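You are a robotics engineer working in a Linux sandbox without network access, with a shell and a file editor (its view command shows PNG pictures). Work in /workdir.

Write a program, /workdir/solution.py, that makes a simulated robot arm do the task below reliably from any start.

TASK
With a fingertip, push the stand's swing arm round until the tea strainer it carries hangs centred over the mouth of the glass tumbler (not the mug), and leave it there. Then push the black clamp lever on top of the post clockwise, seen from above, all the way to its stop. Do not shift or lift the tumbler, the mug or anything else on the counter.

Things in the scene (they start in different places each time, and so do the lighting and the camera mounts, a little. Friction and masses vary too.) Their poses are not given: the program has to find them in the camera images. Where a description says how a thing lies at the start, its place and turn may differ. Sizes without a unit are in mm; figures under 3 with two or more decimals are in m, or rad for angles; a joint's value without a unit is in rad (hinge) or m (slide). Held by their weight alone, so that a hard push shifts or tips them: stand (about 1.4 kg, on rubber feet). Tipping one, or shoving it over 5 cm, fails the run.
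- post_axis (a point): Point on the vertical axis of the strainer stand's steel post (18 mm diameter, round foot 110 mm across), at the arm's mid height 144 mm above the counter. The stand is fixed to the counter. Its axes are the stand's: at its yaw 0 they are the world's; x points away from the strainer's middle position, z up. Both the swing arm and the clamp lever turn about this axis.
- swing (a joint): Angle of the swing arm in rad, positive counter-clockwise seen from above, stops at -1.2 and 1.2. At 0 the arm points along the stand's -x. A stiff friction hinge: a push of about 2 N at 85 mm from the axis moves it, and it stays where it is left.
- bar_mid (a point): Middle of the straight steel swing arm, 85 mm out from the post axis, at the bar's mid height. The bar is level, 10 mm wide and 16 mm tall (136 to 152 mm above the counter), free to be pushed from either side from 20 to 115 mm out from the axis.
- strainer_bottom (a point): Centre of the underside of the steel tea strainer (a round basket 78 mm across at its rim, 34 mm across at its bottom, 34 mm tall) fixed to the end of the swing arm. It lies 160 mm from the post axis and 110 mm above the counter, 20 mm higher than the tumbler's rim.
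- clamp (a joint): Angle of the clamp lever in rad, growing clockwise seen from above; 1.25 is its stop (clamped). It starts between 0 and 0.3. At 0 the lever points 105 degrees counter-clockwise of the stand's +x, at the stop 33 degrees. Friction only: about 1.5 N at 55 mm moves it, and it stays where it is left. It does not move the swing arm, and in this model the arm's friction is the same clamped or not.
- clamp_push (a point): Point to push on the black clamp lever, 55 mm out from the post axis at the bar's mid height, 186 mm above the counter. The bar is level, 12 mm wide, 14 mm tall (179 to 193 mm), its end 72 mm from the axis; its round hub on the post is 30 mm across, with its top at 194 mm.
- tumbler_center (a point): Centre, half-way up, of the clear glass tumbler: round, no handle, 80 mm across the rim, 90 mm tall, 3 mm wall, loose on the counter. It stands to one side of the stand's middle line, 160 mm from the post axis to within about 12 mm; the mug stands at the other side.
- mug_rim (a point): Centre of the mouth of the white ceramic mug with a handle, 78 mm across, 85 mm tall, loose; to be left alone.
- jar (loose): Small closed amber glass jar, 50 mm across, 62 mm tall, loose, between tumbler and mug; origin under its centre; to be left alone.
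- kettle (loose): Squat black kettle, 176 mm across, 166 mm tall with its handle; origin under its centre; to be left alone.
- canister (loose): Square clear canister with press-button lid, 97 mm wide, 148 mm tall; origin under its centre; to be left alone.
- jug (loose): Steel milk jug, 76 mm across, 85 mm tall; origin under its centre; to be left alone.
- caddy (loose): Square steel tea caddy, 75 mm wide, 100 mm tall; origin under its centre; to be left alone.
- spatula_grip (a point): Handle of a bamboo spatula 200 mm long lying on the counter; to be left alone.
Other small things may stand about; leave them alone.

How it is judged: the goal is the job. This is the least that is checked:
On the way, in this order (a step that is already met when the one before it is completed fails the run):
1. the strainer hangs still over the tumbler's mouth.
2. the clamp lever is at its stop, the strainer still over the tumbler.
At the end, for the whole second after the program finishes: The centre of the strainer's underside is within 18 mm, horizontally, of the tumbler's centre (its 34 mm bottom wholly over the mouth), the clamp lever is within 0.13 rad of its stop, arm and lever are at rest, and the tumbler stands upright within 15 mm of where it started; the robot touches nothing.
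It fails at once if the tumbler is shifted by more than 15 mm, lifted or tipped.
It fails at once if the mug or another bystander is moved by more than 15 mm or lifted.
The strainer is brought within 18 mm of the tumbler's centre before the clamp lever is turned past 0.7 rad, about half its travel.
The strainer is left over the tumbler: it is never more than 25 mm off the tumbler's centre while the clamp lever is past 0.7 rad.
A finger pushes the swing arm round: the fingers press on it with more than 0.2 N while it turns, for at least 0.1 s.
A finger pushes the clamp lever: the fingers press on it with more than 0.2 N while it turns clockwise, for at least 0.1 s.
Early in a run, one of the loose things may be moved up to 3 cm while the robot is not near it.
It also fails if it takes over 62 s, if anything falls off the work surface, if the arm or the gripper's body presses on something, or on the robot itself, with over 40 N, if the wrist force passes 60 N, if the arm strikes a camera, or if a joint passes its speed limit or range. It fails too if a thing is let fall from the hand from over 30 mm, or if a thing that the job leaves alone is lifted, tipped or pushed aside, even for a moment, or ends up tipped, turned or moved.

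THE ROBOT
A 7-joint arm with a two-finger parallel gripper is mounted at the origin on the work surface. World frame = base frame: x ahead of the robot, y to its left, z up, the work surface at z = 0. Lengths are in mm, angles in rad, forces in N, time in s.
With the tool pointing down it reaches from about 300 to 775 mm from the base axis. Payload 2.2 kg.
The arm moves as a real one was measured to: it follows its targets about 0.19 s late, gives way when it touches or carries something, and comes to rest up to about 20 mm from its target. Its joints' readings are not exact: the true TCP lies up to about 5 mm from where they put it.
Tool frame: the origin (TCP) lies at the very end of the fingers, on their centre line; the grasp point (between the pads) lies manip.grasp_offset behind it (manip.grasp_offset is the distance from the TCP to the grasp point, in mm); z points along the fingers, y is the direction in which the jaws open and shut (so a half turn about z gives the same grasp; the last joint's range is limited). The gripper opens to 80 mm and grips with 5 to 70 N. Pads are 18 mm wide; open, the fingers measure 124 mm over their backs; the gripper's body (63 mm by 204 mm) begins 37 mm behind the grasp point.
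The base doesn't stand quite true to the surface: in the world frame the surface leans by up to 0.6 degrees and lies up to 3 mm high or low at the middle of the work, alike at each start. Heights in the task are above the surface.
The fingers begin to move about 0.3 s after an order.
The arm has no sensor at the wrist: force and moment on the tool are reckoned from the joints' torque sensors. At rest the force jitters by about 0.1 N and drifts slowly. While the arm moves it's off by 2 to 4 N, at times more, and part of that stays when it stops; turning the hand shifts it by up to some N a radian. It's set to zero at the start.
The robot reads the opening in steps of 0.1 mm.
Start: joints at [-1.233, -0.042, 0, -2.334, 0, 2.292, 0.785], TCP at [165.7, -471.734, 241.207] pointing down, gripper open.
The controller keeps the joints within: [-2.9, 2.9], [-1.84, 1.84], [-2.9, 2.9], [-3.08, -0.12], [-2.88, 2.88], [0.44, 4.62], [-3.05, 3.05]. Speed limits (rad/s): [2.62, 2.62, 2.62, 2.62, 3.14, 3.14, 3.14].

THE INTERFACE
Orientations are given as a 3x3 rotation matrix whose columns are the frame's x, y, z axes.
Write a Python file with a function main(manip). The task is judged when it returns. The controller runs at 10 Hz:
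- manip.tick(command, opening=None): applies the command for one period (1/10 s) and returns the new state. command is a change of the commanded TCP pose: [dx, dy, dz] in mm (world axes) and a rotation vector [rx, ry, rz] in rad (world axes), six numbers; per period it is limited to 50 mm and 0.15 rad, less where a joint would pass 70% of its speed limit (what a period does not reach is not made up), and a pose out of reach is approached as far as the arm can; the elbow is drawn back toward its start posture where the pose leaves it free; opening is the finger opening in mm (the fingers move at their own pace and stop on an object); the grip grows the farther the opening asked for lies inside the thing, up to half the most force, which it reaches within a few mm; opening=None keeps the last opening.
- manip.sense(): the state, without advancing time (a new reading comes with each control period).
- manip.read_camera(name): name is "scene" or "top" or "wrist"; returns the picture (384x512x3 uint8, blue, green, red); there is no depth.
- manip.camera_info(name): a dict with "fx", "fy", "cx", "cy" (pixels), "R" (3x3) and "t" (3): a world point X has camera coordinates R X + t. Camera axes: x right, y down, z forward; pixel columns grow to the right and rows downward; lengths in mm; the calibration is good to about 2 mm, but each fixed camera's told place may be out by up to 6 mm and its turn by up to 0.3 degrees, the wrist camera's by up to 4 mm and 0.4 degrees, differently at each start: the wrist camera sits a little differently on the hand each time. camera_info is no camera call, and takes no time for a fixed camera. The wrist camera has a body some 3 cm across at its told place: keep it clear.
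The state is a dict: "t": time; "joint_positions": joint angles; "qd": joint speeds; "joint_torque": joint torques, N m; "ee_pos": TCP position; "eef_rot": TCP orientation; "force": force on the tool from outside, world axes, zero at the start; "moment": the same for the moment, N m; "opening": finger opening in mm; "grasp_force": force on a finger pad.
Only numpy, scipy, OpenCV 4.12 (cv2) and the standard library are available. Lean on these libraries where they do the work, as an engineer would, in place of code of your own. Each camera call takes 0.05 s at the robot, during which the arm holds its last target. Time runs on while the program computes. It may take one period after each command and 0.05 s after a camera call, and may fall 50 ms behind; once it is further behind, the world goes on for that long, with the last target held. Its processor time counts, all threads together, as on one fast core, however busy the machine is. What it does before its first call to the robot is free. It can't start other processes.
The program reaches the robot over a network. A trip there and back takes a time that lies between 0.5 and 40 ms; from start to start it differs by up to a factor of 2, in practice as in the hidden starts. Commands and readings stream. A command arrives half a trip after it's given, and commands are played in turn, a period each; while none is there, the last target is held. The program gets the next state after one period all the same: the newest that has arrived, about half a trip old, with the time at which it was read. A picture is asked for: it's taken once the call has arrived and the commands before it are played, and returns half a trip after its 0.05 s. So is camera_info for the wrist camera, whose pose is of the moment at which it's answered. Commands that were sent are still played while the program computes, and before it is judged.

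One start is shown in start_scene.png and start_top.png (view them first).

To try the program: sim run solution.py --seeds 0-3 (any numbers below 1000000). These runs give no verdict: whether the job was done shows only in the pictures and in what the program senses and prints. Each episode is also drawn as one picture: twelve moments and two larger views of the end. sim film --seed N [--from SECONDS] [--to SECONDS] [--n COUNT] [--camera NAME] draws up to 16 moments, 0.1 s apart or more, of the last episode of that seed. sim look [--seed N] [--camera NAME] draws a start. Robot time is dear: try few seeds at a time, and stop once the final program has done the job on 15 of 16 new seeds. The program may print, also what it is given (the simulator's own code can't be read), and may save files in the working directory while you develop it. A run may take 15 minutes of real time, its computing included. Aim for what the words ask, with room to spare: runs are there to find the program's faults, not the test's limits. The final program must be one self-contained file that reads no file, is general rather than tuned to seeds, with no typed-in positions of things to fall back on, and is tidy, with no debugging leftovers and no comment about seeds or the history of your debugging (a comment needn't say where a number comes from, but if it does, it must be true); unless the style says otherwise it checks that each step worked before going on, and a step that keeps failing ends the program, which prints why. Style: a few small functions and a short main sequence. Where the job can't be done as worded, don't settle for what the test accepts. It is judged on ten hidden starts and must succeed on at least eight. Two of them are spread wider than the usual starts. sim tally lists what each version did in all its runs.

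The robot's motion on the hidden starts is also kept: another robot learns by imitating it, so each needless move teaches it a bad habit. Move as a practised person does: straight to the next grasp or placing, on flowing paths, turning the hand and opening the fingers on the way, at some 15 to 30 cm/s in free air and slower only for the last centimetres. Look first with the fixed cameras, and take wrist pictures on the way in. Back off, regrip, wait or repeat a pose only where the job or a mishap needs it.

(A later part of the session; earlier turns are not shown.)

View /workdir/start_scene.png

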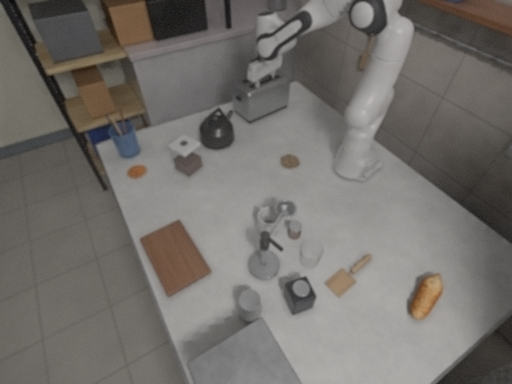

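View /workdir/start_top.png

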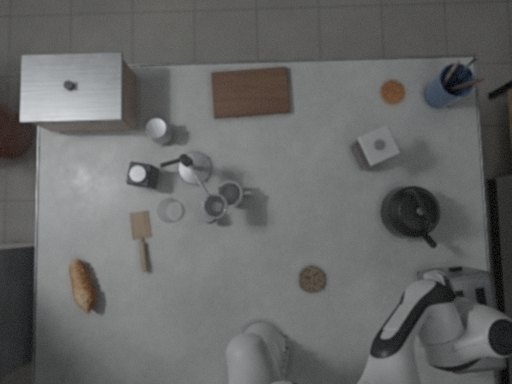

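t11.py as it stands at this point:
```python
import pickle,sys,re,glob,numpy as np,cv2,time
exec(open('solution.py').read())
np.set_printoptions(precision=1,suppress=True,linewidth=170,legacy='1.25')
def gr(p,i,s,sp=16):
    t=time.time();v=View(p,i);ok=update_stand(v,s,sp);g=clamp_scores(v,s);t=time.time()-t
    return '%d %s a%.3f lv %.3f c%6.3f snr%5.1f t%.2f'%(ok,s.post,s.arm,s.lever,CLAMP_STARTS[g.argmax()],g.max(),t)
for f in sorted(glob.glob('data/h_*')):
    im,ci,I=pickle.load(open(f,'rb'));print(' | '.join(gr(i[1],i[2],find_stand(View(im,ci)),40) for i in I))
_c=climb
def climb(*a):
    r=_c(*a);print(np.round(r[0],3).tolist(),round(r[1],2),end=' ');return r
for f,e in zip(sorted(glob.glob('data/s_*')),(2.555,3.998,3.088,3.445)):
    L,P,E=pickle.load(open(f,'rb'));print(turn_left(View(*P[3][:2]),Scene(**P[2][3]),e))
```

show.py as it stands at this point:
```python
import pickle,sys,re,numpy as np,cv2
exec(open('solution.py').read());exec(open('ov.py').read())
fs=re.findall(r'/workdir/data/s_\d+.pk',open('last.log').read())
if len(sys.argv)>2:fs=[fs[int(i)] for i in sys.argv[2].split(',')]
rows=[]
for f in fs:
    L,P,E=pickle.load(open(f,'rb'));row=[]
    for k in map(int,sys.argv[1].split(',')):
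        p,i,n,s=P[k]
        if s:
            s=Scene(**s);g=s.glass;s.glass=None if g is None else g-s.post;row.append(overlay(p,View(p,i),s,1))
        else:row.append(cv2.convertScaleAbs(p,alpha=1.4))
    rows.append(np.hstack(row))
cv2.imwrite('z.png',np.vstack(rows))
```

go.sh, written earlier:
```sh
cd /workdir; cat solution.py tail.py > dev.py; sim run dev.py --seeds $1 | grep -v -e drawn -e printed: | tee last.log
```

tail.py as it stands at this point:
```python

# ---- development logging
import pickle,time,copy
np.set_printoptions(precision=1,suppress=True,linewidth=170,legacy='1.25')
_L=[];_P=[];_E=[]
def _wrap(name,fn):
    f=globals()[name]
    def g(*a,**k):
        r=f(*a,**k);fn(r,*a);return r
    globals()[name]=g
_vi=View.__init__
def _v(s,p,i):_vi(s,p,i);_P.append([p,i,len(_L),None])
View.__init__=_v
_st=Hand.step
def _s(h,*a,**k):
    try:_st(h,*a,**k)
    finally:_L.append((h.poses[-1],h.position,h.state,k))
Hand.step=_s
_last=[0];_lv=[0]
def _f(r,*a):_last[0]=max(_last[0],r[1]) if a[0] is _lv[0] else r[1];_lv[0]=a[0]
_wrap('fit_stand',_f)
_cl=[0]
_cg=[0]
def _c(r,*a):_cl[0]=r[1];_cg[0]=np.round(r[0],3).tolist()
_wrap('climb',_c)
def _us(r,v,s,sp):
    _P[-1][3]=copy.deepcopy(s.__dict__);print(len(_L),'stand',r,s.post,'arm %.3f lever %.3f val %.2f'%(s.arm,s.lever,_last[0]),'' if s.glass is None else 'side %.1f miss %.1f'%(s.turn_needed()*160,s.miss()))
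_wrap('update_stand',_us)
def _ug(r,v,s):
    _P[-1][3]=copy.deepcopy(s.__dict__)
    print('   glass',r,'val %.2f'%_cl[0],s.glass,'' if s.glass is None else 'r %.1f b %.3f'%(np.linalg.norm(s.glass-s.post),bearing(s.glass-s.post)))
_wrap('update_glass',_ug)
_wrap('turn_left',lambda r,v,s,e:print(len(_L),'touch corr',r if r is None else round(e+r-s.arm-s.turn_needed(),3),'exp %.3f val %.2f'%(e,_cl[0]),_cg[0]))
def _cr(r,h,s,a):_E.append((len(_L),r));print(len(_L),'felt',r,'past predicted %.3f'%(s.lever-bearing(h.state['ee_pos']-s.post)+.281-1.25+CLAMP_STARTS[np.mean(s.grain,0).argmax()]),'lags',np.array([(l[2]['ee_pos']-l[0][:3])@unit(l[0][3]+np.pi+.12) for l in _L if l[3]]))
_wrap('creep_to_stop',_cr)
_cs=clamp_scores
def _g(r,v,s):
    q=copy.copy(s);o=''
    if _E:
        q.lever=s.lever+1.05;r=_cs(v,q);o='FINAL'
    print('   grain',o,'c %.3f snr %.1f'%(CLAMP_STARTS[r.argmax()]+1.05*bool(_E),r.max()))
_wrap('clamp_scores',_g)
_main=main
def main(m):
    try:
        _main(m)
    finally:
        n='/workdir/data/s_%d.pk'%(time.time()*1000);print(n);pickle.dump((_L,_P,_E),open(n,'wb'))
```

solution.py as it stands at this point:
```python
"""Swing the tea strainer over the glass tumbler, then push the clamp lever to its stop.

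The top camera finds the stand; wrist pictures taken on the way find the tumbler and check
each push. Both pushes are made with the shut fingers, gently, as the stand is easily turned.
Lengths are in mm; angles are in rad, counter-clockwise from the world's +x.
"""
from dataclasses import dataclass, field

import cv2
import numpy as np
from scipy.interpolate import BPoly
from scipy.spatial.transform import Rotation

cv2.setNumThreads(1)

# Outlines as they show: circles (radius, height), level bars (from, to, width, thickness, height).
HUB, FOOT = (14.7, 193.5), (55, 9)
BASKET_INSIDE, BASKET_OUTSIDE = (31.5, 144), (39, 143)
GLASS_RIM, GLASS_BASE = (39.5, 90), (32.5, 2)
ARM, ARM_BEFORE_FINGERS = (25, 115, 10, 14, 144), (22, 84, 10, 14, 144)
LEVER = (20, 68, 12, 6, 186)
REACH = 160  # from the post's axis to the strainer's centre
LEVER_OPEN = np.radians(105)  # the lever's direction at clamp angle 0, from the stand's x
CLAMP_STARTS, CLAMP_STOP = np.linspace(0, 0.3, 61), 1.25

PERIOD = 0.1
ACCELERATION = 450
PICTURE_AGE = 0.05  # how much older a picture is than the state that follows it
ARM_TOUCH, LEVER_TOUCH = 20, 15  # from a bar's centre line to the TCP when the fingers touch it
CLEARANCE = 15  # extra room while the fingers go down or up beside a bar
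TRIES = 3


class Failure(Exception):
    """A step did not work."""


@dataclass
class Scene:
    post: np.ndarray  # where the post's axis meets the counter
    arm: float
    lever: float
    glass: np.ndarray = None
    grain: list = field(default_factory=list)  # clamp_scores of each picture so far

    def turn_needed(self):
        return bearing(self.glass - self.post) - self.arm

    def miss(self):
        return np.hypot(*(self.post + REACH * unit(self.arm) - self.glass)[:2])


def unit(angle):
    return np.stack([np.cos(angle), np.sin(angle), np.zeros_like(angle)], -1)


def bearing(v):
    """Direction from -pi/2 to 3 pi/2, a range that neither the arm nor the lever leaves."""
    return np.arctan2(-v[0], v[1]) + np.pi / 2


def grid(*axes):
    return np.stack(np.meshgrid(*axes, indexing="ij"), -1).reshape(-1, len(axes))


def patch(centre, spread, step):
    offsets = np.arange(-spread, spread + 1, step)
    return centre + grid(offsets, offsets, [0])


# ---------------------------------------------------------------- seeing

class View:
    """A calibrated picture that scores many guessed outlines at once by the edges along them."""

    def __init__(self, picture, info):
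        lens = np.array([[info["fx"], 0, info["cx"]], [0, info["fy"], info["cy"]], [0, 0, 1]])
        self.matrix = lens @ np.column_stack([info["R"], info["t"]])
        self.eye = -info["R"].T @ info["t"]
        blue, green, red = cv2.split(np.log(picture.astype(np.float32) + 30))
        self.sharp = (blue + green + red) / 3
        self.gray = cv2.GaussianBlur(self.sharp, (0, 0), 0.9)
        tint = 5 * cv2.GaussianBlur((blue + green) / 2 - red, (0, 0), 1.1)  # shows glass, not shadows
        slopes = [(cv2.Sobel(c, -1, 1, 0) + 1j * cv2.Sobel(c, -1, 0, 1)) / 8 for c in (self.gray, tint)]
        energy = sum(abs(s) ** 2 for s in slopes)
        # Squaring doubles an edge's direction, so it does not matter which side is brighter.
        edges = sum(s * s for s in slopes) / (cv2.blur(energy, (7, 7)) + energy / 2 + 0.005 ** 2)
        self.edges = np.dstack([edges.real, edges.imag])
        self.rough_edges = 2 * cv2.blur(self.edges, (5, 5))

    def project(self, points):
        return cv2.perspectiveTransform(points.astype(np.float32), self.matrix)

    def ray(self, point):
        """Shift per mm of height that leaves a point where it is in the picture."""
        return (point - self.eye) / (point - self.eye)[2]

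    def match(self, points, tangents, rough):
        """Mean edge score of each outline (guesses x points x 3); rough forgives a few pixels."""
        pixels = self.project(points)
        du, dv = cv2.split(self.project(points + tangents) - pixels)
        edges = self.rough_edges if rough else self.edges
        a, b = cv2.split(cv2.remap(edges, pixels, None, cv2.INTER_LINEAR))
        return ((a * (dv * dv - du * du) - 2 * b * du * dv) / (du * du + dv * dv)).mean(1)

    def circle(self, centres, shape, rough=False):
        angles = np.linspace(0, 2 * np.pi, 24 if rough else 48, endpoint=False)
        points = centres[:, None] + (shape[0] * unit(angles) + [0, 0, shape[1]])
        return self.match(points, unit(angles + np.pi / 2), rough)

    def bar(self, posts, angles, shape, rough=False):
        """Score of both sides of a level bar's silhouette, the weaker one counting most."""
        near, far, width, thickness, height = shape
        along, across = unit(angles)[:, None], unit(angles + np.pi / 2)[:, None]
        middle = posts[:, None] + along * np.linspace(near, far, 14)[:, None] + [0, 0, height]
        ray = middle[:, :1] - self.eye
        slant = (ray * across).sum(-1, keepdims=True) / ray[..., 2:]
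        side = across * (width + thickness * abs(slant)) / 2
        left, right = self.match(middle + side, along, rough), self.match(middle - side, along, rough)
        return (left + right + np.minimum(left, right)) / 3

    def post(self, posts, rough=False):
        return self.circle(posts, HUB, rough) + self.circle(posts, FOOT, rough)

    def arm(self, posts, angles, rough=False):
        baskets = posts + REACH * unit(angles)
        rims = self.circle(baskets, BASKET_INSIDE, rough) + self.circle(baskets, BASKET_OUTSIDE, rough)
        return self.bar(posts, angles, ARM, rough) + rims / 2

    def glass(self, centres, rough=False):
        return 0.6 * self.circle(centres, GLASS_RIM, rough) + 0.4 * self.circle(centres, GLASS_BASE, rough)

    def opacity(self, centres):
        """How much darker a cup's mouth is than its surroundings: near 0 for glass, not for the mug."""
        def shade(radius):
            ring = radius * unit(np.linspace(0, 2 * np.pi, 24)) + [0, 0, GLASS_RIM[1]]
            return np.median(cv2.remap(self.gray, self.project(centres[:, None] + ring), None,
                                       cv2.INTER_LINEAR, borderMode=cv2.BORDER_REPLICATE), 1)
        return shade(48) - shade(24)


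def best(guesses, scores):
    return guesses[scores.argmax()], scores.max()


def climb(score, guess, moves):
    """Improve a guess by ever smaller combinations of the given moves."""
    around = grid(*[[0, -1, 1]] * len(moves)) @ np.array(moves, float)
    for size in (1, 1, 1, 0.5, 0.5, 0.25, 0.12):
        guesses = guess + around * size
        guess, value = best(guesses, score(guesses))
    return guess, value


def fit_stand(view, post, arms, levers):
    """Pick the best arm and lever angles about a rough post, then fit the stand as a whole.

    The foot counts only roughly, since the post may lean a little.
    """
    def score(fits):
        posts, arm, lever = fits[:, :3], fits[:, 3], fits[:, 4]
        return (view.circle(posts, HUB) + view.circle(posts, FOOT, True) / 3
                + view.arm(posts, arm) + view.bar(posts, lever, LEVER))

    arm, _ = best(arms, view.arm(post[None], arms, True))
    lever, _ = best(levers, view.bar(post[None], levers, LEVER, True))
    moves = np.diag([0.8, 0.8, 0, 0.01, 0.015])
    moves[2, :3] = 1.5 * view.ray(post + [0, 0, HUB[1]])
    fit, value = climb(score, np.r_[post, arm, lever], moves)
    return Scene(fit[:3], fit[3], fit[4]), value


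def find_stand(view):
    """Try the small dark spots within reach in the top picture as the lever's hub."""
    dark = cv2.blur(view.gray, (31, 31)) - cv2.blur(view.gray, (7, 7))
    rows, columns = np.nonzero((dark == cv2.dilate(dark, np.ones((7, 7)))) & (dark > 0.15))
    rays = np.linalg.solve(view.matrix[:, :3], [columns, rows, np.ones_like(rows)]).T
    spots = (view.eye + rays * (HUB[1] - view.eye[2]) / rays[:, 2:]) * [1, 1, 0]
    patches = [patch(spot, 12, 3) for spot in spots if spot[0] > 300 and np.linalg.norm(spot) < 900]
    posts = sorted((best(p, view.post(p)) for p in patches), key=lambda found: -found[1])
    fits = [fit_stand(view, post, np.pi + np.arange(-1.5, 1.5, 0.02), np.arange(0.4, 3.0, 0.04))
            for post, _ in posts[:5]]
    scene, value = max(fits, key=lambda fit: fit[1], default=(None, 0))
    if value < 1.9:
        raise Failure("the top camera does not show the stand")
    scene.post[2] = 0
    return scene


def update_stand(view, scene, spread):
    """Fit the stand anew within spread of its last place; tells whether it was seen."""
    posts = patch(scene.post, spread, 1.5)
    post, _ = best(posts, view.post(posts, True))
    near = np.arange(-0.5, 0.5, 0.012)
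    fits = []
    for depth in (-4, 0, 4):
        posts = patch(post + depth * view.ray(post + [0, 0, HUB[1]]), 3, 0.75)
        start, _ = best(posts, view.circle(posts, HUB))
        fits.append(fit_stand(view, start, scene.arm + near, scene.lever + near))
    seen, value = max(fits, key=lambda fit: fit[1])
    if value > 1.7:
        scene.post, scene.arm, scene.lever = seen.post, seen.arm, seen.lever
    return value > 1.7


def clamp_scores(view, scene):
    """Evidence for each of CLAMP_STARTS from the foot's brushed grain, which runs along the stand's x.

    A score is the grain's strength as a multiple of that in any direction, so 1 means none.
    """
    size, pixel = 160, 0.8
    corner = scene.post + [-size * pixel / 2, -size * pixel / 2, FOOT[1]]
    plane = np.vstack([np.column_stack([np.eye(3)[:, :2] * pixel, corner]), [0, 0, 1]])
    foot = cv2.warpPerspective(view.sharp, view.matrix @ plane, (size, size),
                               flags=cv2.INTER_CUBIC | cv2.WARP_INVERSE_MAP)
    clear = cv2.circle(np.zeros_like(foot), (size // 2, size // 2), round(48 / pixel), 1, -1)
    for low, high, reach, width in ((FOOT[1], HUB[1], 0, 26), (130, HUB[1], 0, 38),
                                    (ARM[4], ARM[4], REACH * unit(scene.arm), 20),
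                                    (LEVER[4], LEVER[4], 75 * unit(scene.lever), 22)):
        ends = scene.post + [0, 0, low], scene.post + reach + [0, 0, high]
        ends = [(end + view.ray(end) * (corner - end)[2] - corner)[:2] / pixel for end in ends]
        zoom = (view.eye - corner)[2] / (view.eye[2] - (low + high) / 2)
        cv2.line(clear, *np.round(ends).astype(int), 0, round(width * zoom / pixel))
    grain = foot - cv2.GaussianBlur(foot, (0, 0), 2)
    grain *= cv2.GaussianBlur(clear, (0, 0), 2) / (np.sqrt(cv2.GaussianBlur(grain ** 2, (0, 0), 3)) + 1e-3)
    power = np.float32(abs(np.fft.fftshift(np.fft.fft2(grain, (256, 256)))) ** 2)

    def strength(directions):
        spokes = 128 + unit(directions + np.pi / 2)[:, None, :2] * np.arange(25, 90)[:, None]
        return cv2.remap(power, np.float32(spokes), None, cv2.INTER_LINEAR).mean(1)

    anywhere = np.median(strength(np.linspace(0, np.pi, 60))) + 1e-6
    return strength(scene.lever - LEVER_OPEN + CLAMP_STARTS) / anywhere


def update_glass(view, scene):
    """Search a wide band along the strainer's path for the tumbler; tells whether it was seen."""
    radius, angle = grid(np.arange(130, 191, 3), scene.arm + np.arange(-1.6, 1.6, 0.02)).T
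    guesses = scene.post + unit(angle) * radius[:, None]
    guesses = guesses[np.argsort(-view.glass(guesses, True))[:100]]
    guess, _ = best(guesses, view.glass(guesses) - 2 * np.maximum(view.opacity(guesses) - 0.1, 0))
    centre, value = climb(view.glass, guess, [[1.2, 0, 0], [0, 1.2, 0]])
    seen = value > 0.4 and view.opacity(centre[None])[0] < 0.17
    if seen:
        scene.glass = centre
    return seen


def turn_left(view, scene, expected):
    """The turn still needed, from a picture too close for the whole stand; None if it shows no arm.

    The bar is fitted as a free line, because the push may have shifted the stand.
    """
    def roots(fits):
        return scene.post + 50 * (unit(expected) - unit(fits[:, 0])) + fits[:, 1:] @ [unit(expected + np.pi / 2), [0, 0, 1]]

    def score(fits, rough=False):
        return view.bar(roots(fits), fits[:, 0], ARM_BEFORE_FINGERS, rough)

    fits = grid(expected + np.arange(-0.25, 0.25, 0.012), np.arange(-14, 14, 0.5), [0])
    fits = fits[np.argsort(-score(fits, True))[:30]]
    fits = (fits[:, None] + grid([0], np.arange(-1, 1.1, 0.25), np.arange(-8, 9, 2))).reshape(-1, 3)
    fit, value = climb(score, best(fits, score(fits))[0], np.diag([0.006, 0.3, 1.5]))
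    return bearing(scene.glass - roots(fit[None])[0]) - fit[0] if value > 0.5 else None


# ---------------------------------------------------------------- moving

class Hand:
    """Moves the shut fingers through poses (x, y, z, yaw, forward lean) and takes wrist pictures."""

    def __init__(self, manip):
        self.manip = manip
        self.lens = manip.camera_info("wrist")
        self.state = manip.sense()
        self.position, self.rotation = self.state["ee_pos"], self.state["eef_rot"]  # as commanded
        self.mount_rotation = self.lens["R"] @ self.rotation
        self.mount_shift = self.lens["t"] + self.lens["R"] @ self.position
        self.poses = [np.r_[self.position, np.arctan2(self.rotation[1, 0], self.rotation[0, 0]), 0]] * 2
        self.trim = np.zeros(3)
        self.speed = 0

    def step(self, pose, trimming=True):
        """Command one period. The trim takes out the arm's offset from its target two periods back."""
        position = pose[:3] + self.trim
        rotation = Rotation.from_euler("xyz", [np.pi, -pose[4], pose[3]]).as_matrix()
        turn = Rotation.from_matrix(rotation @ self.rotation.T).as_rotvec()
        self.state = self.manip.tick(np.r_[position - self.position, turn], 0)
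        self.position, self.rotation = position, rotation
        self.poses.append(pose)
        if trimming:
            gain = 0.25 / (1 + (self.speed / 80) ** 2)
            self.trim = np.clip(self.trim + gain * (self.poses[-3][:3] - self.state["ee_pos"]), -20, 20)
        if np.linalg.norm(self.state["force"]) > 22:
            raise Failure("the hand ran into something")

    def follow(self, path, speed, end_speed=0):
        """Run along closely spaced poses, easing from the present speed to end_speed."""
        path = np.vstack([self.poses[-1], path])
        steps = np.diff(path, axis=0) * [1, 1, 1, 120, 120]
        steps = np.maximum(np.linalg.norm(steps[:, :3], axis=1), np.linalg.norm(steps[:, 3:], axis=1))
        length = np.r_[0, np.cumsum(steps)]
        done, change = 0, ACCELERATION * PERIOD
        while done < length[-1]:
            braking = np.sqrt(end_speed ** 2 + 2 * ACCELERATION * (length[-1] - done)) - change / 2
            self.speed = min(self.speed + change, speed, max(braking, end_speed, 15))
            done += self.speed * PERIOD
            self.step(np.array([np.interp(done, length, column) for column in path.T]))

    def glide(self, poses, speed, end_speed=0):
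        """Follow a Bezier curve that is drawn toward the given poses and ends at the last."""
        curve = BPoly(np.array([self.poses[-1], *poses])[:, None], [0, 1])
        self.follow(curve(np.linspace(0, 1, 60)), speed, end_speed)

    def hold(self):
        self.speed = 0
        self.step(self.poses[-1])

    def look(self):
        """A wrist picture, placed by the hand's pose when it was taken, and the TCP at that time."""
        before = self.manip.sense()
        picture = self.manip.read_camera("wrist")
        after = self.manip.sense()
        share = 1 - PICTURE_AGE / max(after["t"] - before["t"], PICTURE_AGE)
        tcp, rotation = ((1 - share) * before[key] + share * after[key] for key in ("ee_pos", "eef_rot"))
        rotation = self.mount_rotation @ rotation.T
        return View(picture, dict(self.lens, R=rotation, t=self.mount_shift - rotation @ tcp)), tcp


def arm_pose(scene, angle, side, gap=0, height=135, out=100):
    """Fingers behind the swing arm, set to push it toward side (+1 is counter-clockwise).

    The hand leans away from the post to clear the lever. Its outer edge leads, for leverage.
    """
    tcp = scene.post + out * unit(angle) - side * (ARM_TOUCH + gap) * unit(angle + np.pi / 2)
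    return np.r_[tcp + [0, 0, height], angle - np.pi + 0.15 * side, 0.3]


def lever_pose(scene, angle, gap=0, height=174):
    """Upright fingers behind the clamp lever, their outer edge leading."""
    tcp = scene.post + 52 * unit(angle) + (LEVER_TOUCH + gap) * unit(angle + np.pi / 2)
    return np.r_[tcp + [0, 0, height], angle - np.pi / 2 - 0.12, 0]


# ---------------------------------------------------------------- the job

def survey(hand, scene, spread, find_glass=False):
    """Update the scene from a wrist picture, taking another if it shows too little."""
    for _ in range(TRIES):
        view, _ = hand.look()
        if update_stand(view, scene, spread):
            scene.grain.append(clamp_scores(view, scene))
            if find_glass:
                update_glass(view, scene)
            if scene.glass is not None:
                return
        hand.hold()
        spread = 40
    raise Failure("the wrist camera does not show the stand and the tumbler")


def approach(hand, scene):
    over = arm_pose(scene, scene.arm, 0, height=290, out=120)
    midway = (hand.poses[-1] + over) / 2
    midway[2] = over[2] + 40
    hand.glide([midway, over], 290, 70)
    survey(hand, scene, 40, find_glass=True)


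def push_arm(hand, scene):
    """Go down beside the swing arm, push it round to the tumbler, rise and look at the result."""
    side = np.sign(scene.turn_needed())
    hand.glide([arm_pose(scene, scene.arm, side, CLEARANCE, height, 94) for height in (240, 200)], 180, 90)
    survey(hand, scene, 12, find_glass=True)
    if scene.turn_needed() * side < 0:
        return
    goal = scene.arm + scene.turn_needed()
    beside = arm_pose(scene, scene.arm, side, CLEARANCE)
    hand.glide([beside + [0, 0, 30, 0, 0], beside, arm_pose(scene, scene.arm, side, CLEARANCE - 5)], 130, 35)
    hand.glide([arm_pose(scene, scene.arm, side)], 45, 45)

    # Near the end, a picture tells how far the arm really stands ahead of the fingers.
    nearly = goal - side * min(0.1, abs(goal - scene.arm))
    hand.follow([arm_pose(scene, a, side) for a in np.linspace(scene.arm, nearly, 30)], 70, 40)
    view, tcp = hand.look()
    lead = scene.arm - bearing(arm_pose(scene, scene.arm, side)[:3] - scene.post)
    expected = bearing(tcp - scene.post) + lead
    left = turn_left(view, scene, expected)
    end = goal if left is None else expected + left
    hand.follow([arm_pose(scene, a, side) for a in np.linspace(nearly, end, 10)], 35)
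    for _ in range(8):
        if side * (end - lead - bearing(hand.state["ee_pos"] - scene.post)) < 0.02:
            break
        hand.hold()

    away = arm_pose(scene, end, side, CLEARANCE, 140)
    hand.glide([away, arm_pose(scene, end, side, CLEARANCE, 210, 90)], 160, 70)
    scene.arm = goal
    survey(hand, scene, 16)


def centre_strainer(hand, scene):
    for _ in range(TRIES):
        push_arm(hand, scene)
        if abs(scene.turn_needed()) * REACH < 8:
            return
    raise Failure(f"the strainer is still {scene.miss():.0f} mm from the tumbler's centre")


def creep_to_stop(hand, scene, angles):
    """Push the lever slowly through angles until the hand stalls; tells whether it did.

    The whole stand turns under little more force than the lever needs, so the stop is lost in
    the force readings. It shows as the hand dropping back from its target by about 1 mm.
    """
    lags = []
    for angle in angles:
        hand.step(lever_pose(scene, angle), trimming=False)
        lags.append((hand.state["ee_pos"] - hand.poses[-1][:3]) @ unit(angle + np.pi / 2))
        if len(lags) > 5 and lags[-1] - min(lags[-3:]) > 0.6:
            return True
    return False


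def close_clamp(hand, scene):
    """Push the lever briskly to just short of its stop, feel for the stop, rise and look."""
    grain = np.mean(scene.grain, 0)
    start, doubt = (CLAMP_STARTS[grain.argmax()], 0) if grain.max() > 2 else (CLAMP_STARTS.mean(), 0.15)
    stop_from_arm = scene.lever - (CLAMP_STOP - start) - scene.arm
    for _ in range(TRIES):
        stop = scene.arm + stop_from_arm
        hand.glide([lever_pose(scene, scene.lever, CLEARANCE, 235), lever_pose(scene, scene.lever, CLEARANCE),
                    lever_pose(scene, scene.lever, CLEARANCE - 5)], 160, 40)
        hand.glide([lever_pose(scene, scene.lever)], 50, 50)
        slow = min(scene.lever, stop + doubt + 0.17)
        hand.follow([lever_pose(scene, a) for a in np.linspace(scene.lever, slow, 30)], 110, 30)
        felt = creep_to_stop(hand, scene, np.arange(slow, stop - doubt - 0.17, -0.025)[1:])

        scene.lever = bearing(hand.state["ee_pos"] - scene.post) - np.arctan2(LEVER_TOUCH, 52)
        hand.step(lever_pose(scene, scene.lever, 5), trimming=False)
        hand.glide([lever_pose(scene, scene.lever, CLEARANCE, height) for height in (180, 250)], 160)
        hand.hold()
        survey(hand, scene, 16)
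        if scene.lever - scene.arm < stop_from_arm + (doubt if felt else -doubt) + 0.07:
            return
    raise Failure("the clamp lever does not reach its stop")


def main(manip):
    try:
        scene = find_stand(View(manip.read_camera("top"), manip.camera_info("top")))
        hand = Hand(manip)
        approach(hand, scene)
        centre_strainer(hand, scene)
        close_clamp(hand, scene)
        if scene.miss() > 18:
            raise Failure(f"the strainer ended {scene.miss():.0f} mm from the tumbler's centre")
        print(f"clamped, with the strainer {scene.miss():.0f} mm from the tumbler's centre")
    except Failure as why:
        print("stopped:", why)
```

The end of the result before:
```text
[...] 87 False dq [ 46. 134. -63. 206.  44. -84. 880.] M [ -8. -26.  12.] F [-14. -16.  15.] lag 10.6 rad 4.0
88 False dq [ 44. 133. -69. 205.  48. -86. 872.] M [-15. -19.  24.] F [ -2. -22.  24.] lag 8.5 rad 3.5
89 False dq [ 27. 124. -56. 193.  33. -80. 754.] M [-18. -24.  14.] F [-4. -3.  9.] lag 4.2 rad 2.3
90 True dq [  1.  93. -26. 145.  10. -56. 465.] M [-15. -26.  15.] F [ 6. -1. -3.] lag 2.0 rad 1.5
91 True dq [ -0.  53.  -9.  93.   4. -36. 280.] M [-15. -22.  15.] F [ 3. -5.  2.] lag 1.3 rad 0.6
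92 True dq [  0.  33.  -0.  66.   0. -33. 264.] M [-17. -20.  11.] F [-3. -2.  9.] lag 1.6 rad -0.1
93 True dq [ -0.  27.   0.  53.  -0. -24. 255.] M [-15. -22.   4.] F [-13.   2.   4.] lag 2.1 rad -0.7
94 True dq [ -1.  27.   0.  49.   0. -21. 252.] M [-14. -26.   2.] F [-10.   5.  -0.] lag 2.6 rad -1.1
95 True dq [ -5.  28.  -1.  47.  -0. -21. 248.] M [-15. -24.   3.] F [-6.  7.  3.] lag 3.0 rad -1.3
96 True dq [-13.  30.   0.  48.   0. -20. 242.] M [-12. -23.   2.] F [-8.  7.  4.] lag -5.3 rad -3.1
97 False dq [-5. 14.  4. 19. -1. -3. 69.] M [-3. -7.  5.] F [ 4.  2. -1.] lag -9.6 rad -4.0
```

```bash
cd /workdir; python3 - <<'E'
s=open('solution.py').read()
a=s.index("def fit_stand(");b=s.index("def find_stand(")
s=s[:a]+'''def fit_stand(view, post, arms, levers):
    """Pick the best arm and lever angles about a rough post, and fit the stand as a whole."""
    def score(fits):
        posts = fits[:, :3]  # the foot counts only roughly, since the post may lean a little
        return view.circle(posts, HUB) + view.circle(posts, FOOT, True) / 3 + view.arm(posts, fits[:, 3])

    arm, _ = best(arms, view.arm(post[None], arms, True))
    ray = view.ray(post + [0, 0, HUB[1]])
    starts = []
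    for depth in (-6, -3, 0, 3, 6):
        posts = patch(post + depth * ray, 2, 0.8)
        start, _ = best(posts, view.circle(posts, HUB))
        starts += [np.r_[start, arm + turn] for turn in np.arange(-0.03, 0.031, 0.006)]
    start, _ = best(np.array(starts), score(np.array(starts)))
    fit, value = climb(score, start, [[0.6, 0, 0, 0], [0, 0.6, 0, 0], [*ray, 0], [0, 0, 0, 0.006]])
    lever, _ = best(levers, view.bar(fit[None, :3], levers, LEVER, True))
    levers = lever + np.arange(-0.06, 0.06, 0.003)
    lever, lever_value = best(levers, view.bar(fit[None, :3], levers, LEVER))
    return Scene(fit[:3], fit[3], lever), value + lever_value


'''+s[b:]
a=s.index("def update_stand(");b=s.index("def clamp_scores(")
s=s[:a]+'''def update_stand(view, scene, spread):
    """Fit the stand anew within spread of its last place; tells whether it was seen."""
    posts = patch(scene.post, spread, 1.5)
    post, _ = best(posts, view.circle(posts, HUB, True) + view.circle(posts, FOOT, True) / 2)
    near = np.arange(-0.6, 0.6, 0.012)
    seen, value = fit_stand(view, post, scene.arm + near, scene.lever + near)
    if value > 1.6:
        scene.post, scene.arm, scene.lever = seen.post, seen.arm, seen.lever
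    return value > 1.6


'''+s[b:]
s=s.replace("(1, 1, 1, 0.5, 0.5, 0.25, 0.12)","(1, 1, 1, 0.5, 0.25)")
s=s.replace("ARM_TOUCH, LEVER_TOUCH = 20, 15","ARM_TOUCH, LEVER_TOUCH = 25, 15").replace("height=135, out=100","height=139, out=100")
s=s.replace("side, CLEARANCE, 140)","side, CLEARANCE, 143)").replace("CLEARANCE, 210, 90)], 160, 70)","CLEARANCE, 225, 85)], 170, 70)").replace("CLEARANCE, 235), lever","CLEARANCE, 225), lever")
a=s.index("def creep_to_stop(");b=s.index("def close_clamp(")
s=s[:a]+'''def creep_to_stop(hand, scene, angles):
    """Push the lever slowly through angles until the stop is felt; tells whether it was.

    The whole stand turns under little more force than the lever needs, so the stop is faint:
    the hand drops back about 1 mm from its target just as the moment on it steps up. Friction
    in the robot's joints can mimic either sign alone.
    """
    lags, moments = [], []
    for angle in angles:
        hand.step(lever_pose(scene, angle), trimming=False)
        state = hand.state
        lags.append((state["ee_pos"] - hand.poses[-1][:3]) @ unit(angle + np.pi / 2))
        moments.append(-state["moment"] @ state["eef_rot"][:, 1])
        if len(lags) > 4:
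            stall = lags[-1] - lags[-3] - max(lags[-3] - lags[-5], 0) / 2
            if stall > 0.45 and moments[-1] - np.mean(moments[-4:-2]) > 0.09:
                return True
    return False


'''+s[b:]
s=s.replace("stop - doubt - 0.17","stop - doubt - 0.14").replace("stop + doubt + 0.17","stop + doubt + 0.15")
s=s.replace("""        survey(hand, scene, 16)
        if scene.lever""","""        post = scene.post
        survey(hand, scene, 16)
        scene.glass = scene.glass + scene.post - post  # turning the hand shifts all it sees by some mm
        if scene.lever""")
open('solution.py','w').write(s)
t=open('tail.py').read()
t=t.replace("        _main(m)\n","""        _main(m);print('T',round(m.sense()['t'],1))
        h,s=_hs;P=np.r_[s.post+unit(s.arm)*75+unit(s.arm+np.pi/2)*-10+[0,0,290],s.arm-np.pi,.12]
        h.glide([h.poses[-1]+[0,0,50,0,0],P],250)
        for _ in range(3):h.hold()
        v,_=h.look();_us0(v,s,16);G=patch(s.post+160*unit(s.arm),24,1.)
        g,val=best(G,v.circle(G,GLASS_BASE)+v.circle(G,GLASS_RIM)/2);F=patch(s.post,8,.5);f,_=best(F,v.circle(F,FOOT));s.glass=g;_P[-1][3]=copy.deepcopy(s.__dict__)
        d=g-(f-s.post)*.7-s.post-160*unit(s.arm);q=copy.copy(s);q.lever+=1.1;r=_cs(v,q)
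        print('CHECK side %.1f radial %.1f val %.2f clamp %.3f snr %.1f'%(d@unit(s.arm+np.pi/2),d@unit(s.arm),val,CLAMP_STARTS[r.argmax()]+1.1,r.max()))
""").replace("_main=main","_hs=[]\n_wrap('approach',lambda r,*a:_hs.extend(a))\n_main=main").replace("_wrap('update_stand',_us)","_us0=update_stand\n_wrap('update_stand',_us)")
t=t.replace("for l in _L if l[3]]))","for l in _L if l[3]]),'M',[int(-100*l[2]['moment']@l[2]['eef_rot'][:,1]) for l in _L if l[3]])")
open('tail.py','w').write(t)
E
OMP_NUM_THREADS=1 python3 t11.py; bash go.sh 3-8; python3 show.py 4,-2,-1
```

View /workdir/z.png

```text
1 [ 594.1 -142.8   -1.2] a2.741 lv 1.529 c 0.010 snr  9.0 t0.05 | 1 [ 590.9 -146.4   -1.2] a2.735 lv 1.520 c 0.020 snr 10.2 t0.05
1 [603.1 -44.6  -4.2] a3.085 lv 1.451 c 0.195 snr  4.6 t0.05 | 1 [600.  -49.6  -4. ] a3.073 lv 1.439 c 0.190 snr  9.3 t0.05
1 [649.9 -43.8   0.2] a2.755 lv 1.623 c 0.000 snr  1.8 t0.05 | 1 [644.7 -50.    1. ] a2.746 lv 1.617 c 0.020 snr  4.2 t0.05
1 [652.9  66.3  -1.2] a2.921 lv 1.718 c 0.180 snr  2.4 t0.05 | 1 [648.5  59.4  -0.5] a2.911 lv 1.709 c 0.195 snr  3.5 t0.06
1 [650.8 115.   -2.8] a3.559 lv 2.051 c 0.300 snr  2.8 t0.05 | 1 [647.8 108.8  -2.8] a3.547 lv 2.039 c 0.300 snr  2.7 t0.05
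1 [ 642.3 -102.3   -6. ] a3.448 lv 1.893 c 0.185 snr 16.9 t0.05 | 1 [ 639.3 -106.7   -6. ] a3.434 lv 1.878 c 0.190 snr 16.1 t0.05
1 [607.1  34.3  -3.8] a3.059 lv 1.654 c 0.110 snr 17.1 t0.05 | 1 [604.3  28.5  -4.2] a3.050 lv 1.648 c 0.105 snr 24.4 t0.06
1 [610.7 -23.   -6. ] a3.605 lv 2.128 c 0.030 snr  2.4 t0.06 | 1 [608.4 -27.7  -6.2] a3.591 lv 2.113 c 0.000 snr  3.5 t0.06
1 [ 699.7 -184.3   -1. ] a2.787 lv 1.444 c 0.095 snr  7.4 t0.05 | 1 [ 695.5 -188.    -1.5] a2.780 lv 1.441 c 0.095 snr  8.0 t0.04
1 [689.5 -50.2  -2.2] a3.421 lv 1.570 c 0.260 snr 12.1 t0.03 | 1 [685.7 -55.1  -1.8] a3.409 lv 1.558 c 0.270 snr 12.6 t0.03
1 [574.4 159.4   0.2] a3.183 lv 1.879 c 0.240 snr 10.2 t0.04 | 1 [572.  151.9   1.2] a3.171 lv 1.876 c 0.240 snr 15.7 t0.03
1 [603.7 -54.6  -5. ] a2.958 lv 1.211 c 0.295 snr  2.7 t0.03 | 1 [599.8 -60.2  -4.5] a2.946 lv 1.202 c 0.270 snr  2.3 t0.03
[2.565, -1.775, -5.875] 0.92 -0.19789316697445658
[4.147, 2.35, -1.25] 1.01 0.08844321026802326
[3.173, 4.675, -7.875] 0.99 0.09055157052749152
[3.556, -0.475, -5.875] 0.88 0.14285407570270525
seed 3: ran (14.17 s, 0.12 s of it while the program computed)
  peaks (forces smoothed over 0.04 s; joint_speed as a share of its limit): {'wrist_N': 4.02, 'joint_speed': 0.71}
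    23 stand True [585.4 -80.3  -1. ] arm 3.001 lever 1.368 val 3.41 
       grain  c 0.220 snr 10.4
       glass True val 0.77 [ 443.2 -164.    -1. ] r 165.0 b 3.674
    30 stand True [585.6 -79.7  -0.5] arm 3.001 lever 1.371 val 2.49 side 108.1 miss 107.9
       grain  c 0.195 snr 7.5
       glass True val 0.69 [ 443.3 -162.2   -0.5] r 164.5 b 3.667
    49 touch corr -0.014 exp 3.461 val 0.88 [3.473, 0.9, -4.75]
    63 stand True [583.3 -80.8  -6. ] arm 3.662 lever 1.458 val 2.64 side 0.9 miss 2.2
       grain  c 0.215 snr 33.2
    94 felt True past predicted -0.018 lags [1.8 1.4 1.3 1.5 1.6 1.6 2.6] M [43, 41, 37, 37, 36, 57, 54]
    104 stand True [579.7 -82.7  -7.5] arm 3.638 lever 0.432 val 2.35 side 5.0 miss 5.4
       grain FINAL c 1.215 snr 28.1
    clamped, with the strainer 5 mm from the tumbler's centre
    T 11.0
    CHECK side 6.8 radial 5.6 val 0.42 clamp 1.190 snr 4.6
    /workdir/data/s_1799220456064.pk
seed 4: ran (14.17 s, 0.07 s of it while the program computed)
  peaks (forces smoothed over 0.04 s; joint_speed as a share of its limit): {'wrist_N': 3.0, 'joint_speed': 0.68}
    24 stand True [615.1 -99.2  -5.2] arm 2.807 lever 1.158 val 3.38 
       grain  c 0.070 snr 2.4
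       glass True val 0.68 [ 460.3 -119.1   -5.2] r 156.1 b 3.270
    32 stand True [615.9 -97.9  -5.5] arm 2.806 lever 1.173 val 2.91 side 75.5 miss 74.1
       grain  c 0.080 snr 4.2
       glass True val 0.53 [ 461.  -117.3   -5.5] r 156.1 b 3.266
    48 touch corr -0.055 exp 3.075 val 1.02 [3.129, 2.775, -2.875]
    61 stand True [617.  -98.9  -9.2] arm 3.242 lever 1.176 val 2.71 side 2.7 miss 3.9
       grain  c 0.040 snr 2.8
    95 felt True past predicted 0.039 lags [4.  3.  2.8 3.  3.1 3.2 3.3 3.4 3.5 4.  5.3] M [35, 43, 51, 65, 54, 64, 63, 54, 56, 70, 83]
    105 stand True [ 609.7 -101.6  -11. ] arm 3.235 lever -0.006 val 2.45 side 1.9 miss 10.6
       grain FINAL c 1.220 snr 8.0
    clamped, with the strainer 5 mm from the tumbler's centre
    T 11.0
    CHECK side 5.1 radial -1.8 val 0.54 clamp 1.220 snr 1.7
    /workdir/data/s_1799220456054.pk
seed 5: ran (14.01 s, 0.14 s of it while the program computed)
  peaks (forces smoothed over 0.04 s; joint_speed as a share of its limit): {'wrist_N': 4.77, 'joint_speed': 0.71}
    24 stand True [598.1  22.3  -4.2] arm 3.713 lever 2.032 val 3.34 
       grain  c 0.215 snr 2.2
       glass True val 0.59 [ 524.  -118.8   -4.2] r 159.3 b 4.229
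    31 stand True [602.7  23.7 -13. ] arm 3.709 lever 2.056 val 2.96 side 79.9 miss 79.8
       grain  c 0.205 snr 8.0
       glass False val 0.37 [ 524.  -118.8   -4.2] r 163.1 b 4.208
    48 touch corr -0.096 exp 4.003 val 1.00 [4.122, 2.25, 2.0]
    58 stand True [597.5  26.4  -8.5] arm 4.283 lever 2.047 val 2.63 side -6.2 miss 6.8
       grain  c 0.240 snr 2.9
    92 felt False past predicted 0.076 lags [1.9 1.  0.8 0.7 0.7 1.2 1.9 2.3 2.6 2.7 2.8] M [44, 60, 47, 58, 51, 60, 62, 62, 48, 58, 51]
    102 stand True [597.7  18.7  -8.2] arm 4.173 lever 0.919 val 2.59 side 7.5 miss 8.4
       grain FINAL c 1.280 snr 6.0
    clamped, with the strainer 12 mm from the tumbler's centre
    T 10.8
    CHECK side 4.6 radial -0.5 val 0.42 clamp 1.180 snr 8.4
    /workdir/data/s_1799220455503.pk
seed 6: ran (13.8 s, 0.12 s of it while the program computed)
  peaks (forces smoothed over 0.04 s; joint_speed as a share of its limit): {'wrist_N': 2.91, 'joint_speed': 0.61}
    25 stand True [625.4 -52.6   1.2] arm 2.908 lever 1.497 val 3.70 
       grain  c 0.265 snr 3.3
       glass True val 0.81 [515.4  59.1   1.2] r 156.8 b 2.349
    32 stand True [625.  -50.3  -2.2] arm 2.909 lever 1.503 val 3.14 side -88.3 miss 86.0
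       grain  c 0.290 snr 4.0
       glass True val 0.67 [513.9  61.8  -2.2] r 157.8 b 2.352
    49 touch corr -0.027 exp 2.539 val 0.92 [2.586, -0.925, -1.625]
    64 stand True [624.9 -50.1  -1.8] arm 2.361 lever 1.509 val 2.73 side -1.4 miss 2.7
       grain  c 0.265 snr 3.4
    95 felt True past predicted 0.032 lags [4.5 2.7 1.9 1.8 2.2 2.5 2.7 2.8 3.  4.2] M [54, 30, 15, 0, 11, 8, 14, 19, 27, 72]
    105 stand True [620.8 -56.1  -5.5] arm 2.337 lever 0.532 val 3.21 side -4.7 miss 4.8
       grain FINAL c 1.220 snr 8.1
    clamped, with the strainer 3 mm from the tumbler's centre
    T 11.1
    CHECK side 1.7 radial -3.0 val 0.53 clamp 1.285 snr 3.1
    /workdir/data/s_1799220454722.pk
seed 7: ran (15.12 s, 0.12 s of it while the program computed)
  peaks (forces smoothed over 0.04 s; joint_speed as a share of its limit): {'wrist_N': 2.85, 'joint_speed': 0.61}
    26 stand True [654.2  30.   -1.8] arm 3.469 lever 1.671 val 3.10 
       grain  c 0.200 snr 6.5
       glass True val 0.73 [526.8 126.9  -1.8] r 160.1 b 2.492
    34 stand True [653.5  33.4  -2. ] arm 3.480 lever 1.683 val 2.34 side -155.8 miss 148.5
       grain  c 0.195 snr 4.4
       glass True val 0.49 [525.7 129.2  -2. ] r 159.8 b 2.498
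    59 touch corr -0.03 exp 2.671 val 1.06 [2.739, -2.675, -4.0]
    75 stand True [657.2  34.1  -2.8] arm 2.486 lever 1.686 val 2.83 side 4.7 miss 5.3
       grain  c 0.210 snr 11.7
    109 felt False past predicted 0.057 lags [2.9 2.2 2.5 3.1 3.9 4.5 4.6 4.5 4.4 4.3 4.7] M [51, 56, 53, 41, 37, 41, 44, 50, 43, 39, 52]
    119 stand True [653.2  27.6  -7.5] arm 2.471 lever 0.633 val 3.26 side -0.5 miss 3.1
       grain FINAL c 1.225 snr 20.3
    clamped, with the strainer 7 mm from the tumbler's centre
    T 12.4
    CHECK side 2.4 radial 2.5 val 0.46 clamp 1.260 snr 2.7
    /workdir/data/s_1799220476221.pk
seed 8: ran (14.45 s, 0.09 s of it while the program computed)
  peaks (forces smoothed over 0.04 s; joint_speed as a share of its limit): {'wrist_N': 3.12, 'joint_speed': 0.62}
    26 stand True [583.9 109.9  -2.5] arm 3.589 lever 2.018 val 3.30 
       grain  c 0.205 snr 10.0
       glass True val 0.62 [439.3 153.5  -2.5] r 151.0 b 2.849
    33 stand True [582.9 113.   -4. ] arm 3.596 lever 2.030 val 2.84 side -116.7 miss 110.7
       grain  c 0.210 snr 3.2
       glass True val 0.65 [436.3 158.4  -4. ] r 153.4 b 2.841
    54 touch corr -0.01 exp 2.986 val 0.90 [3.045, -4.65, -4.75]
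    69 stand True [584.4 115.9  -3.8] arm 2.898 lever 2.033 val 2.75 side -5.8 miss 8.2
       grain  c 0.200 snr 8.9
    102 felt True past predicted 0.055 lags [3.  1.8 1.6 2.1 2.5 3.  3.4 3.5 3.5 3.4 4.5] M [18, 22, 19, 20, 23, 23, 26, 23, 23, 45, 63]
    112 stand True [582.3 109.   -7.8] arm 2.874 lever 0.969 val 3.14 side -9.5 miss 11.0
       grain FINAL c 1.230 snr 13.1
    clamped, with the strainer 6 mm from the tumbler's centre
    T 11.8
    CHECK side -6.7 radial -4.2 val 0.47 clamp 1.305 snr 2.0
    /workdir/data/s_1799220477808.pk
6 run
```

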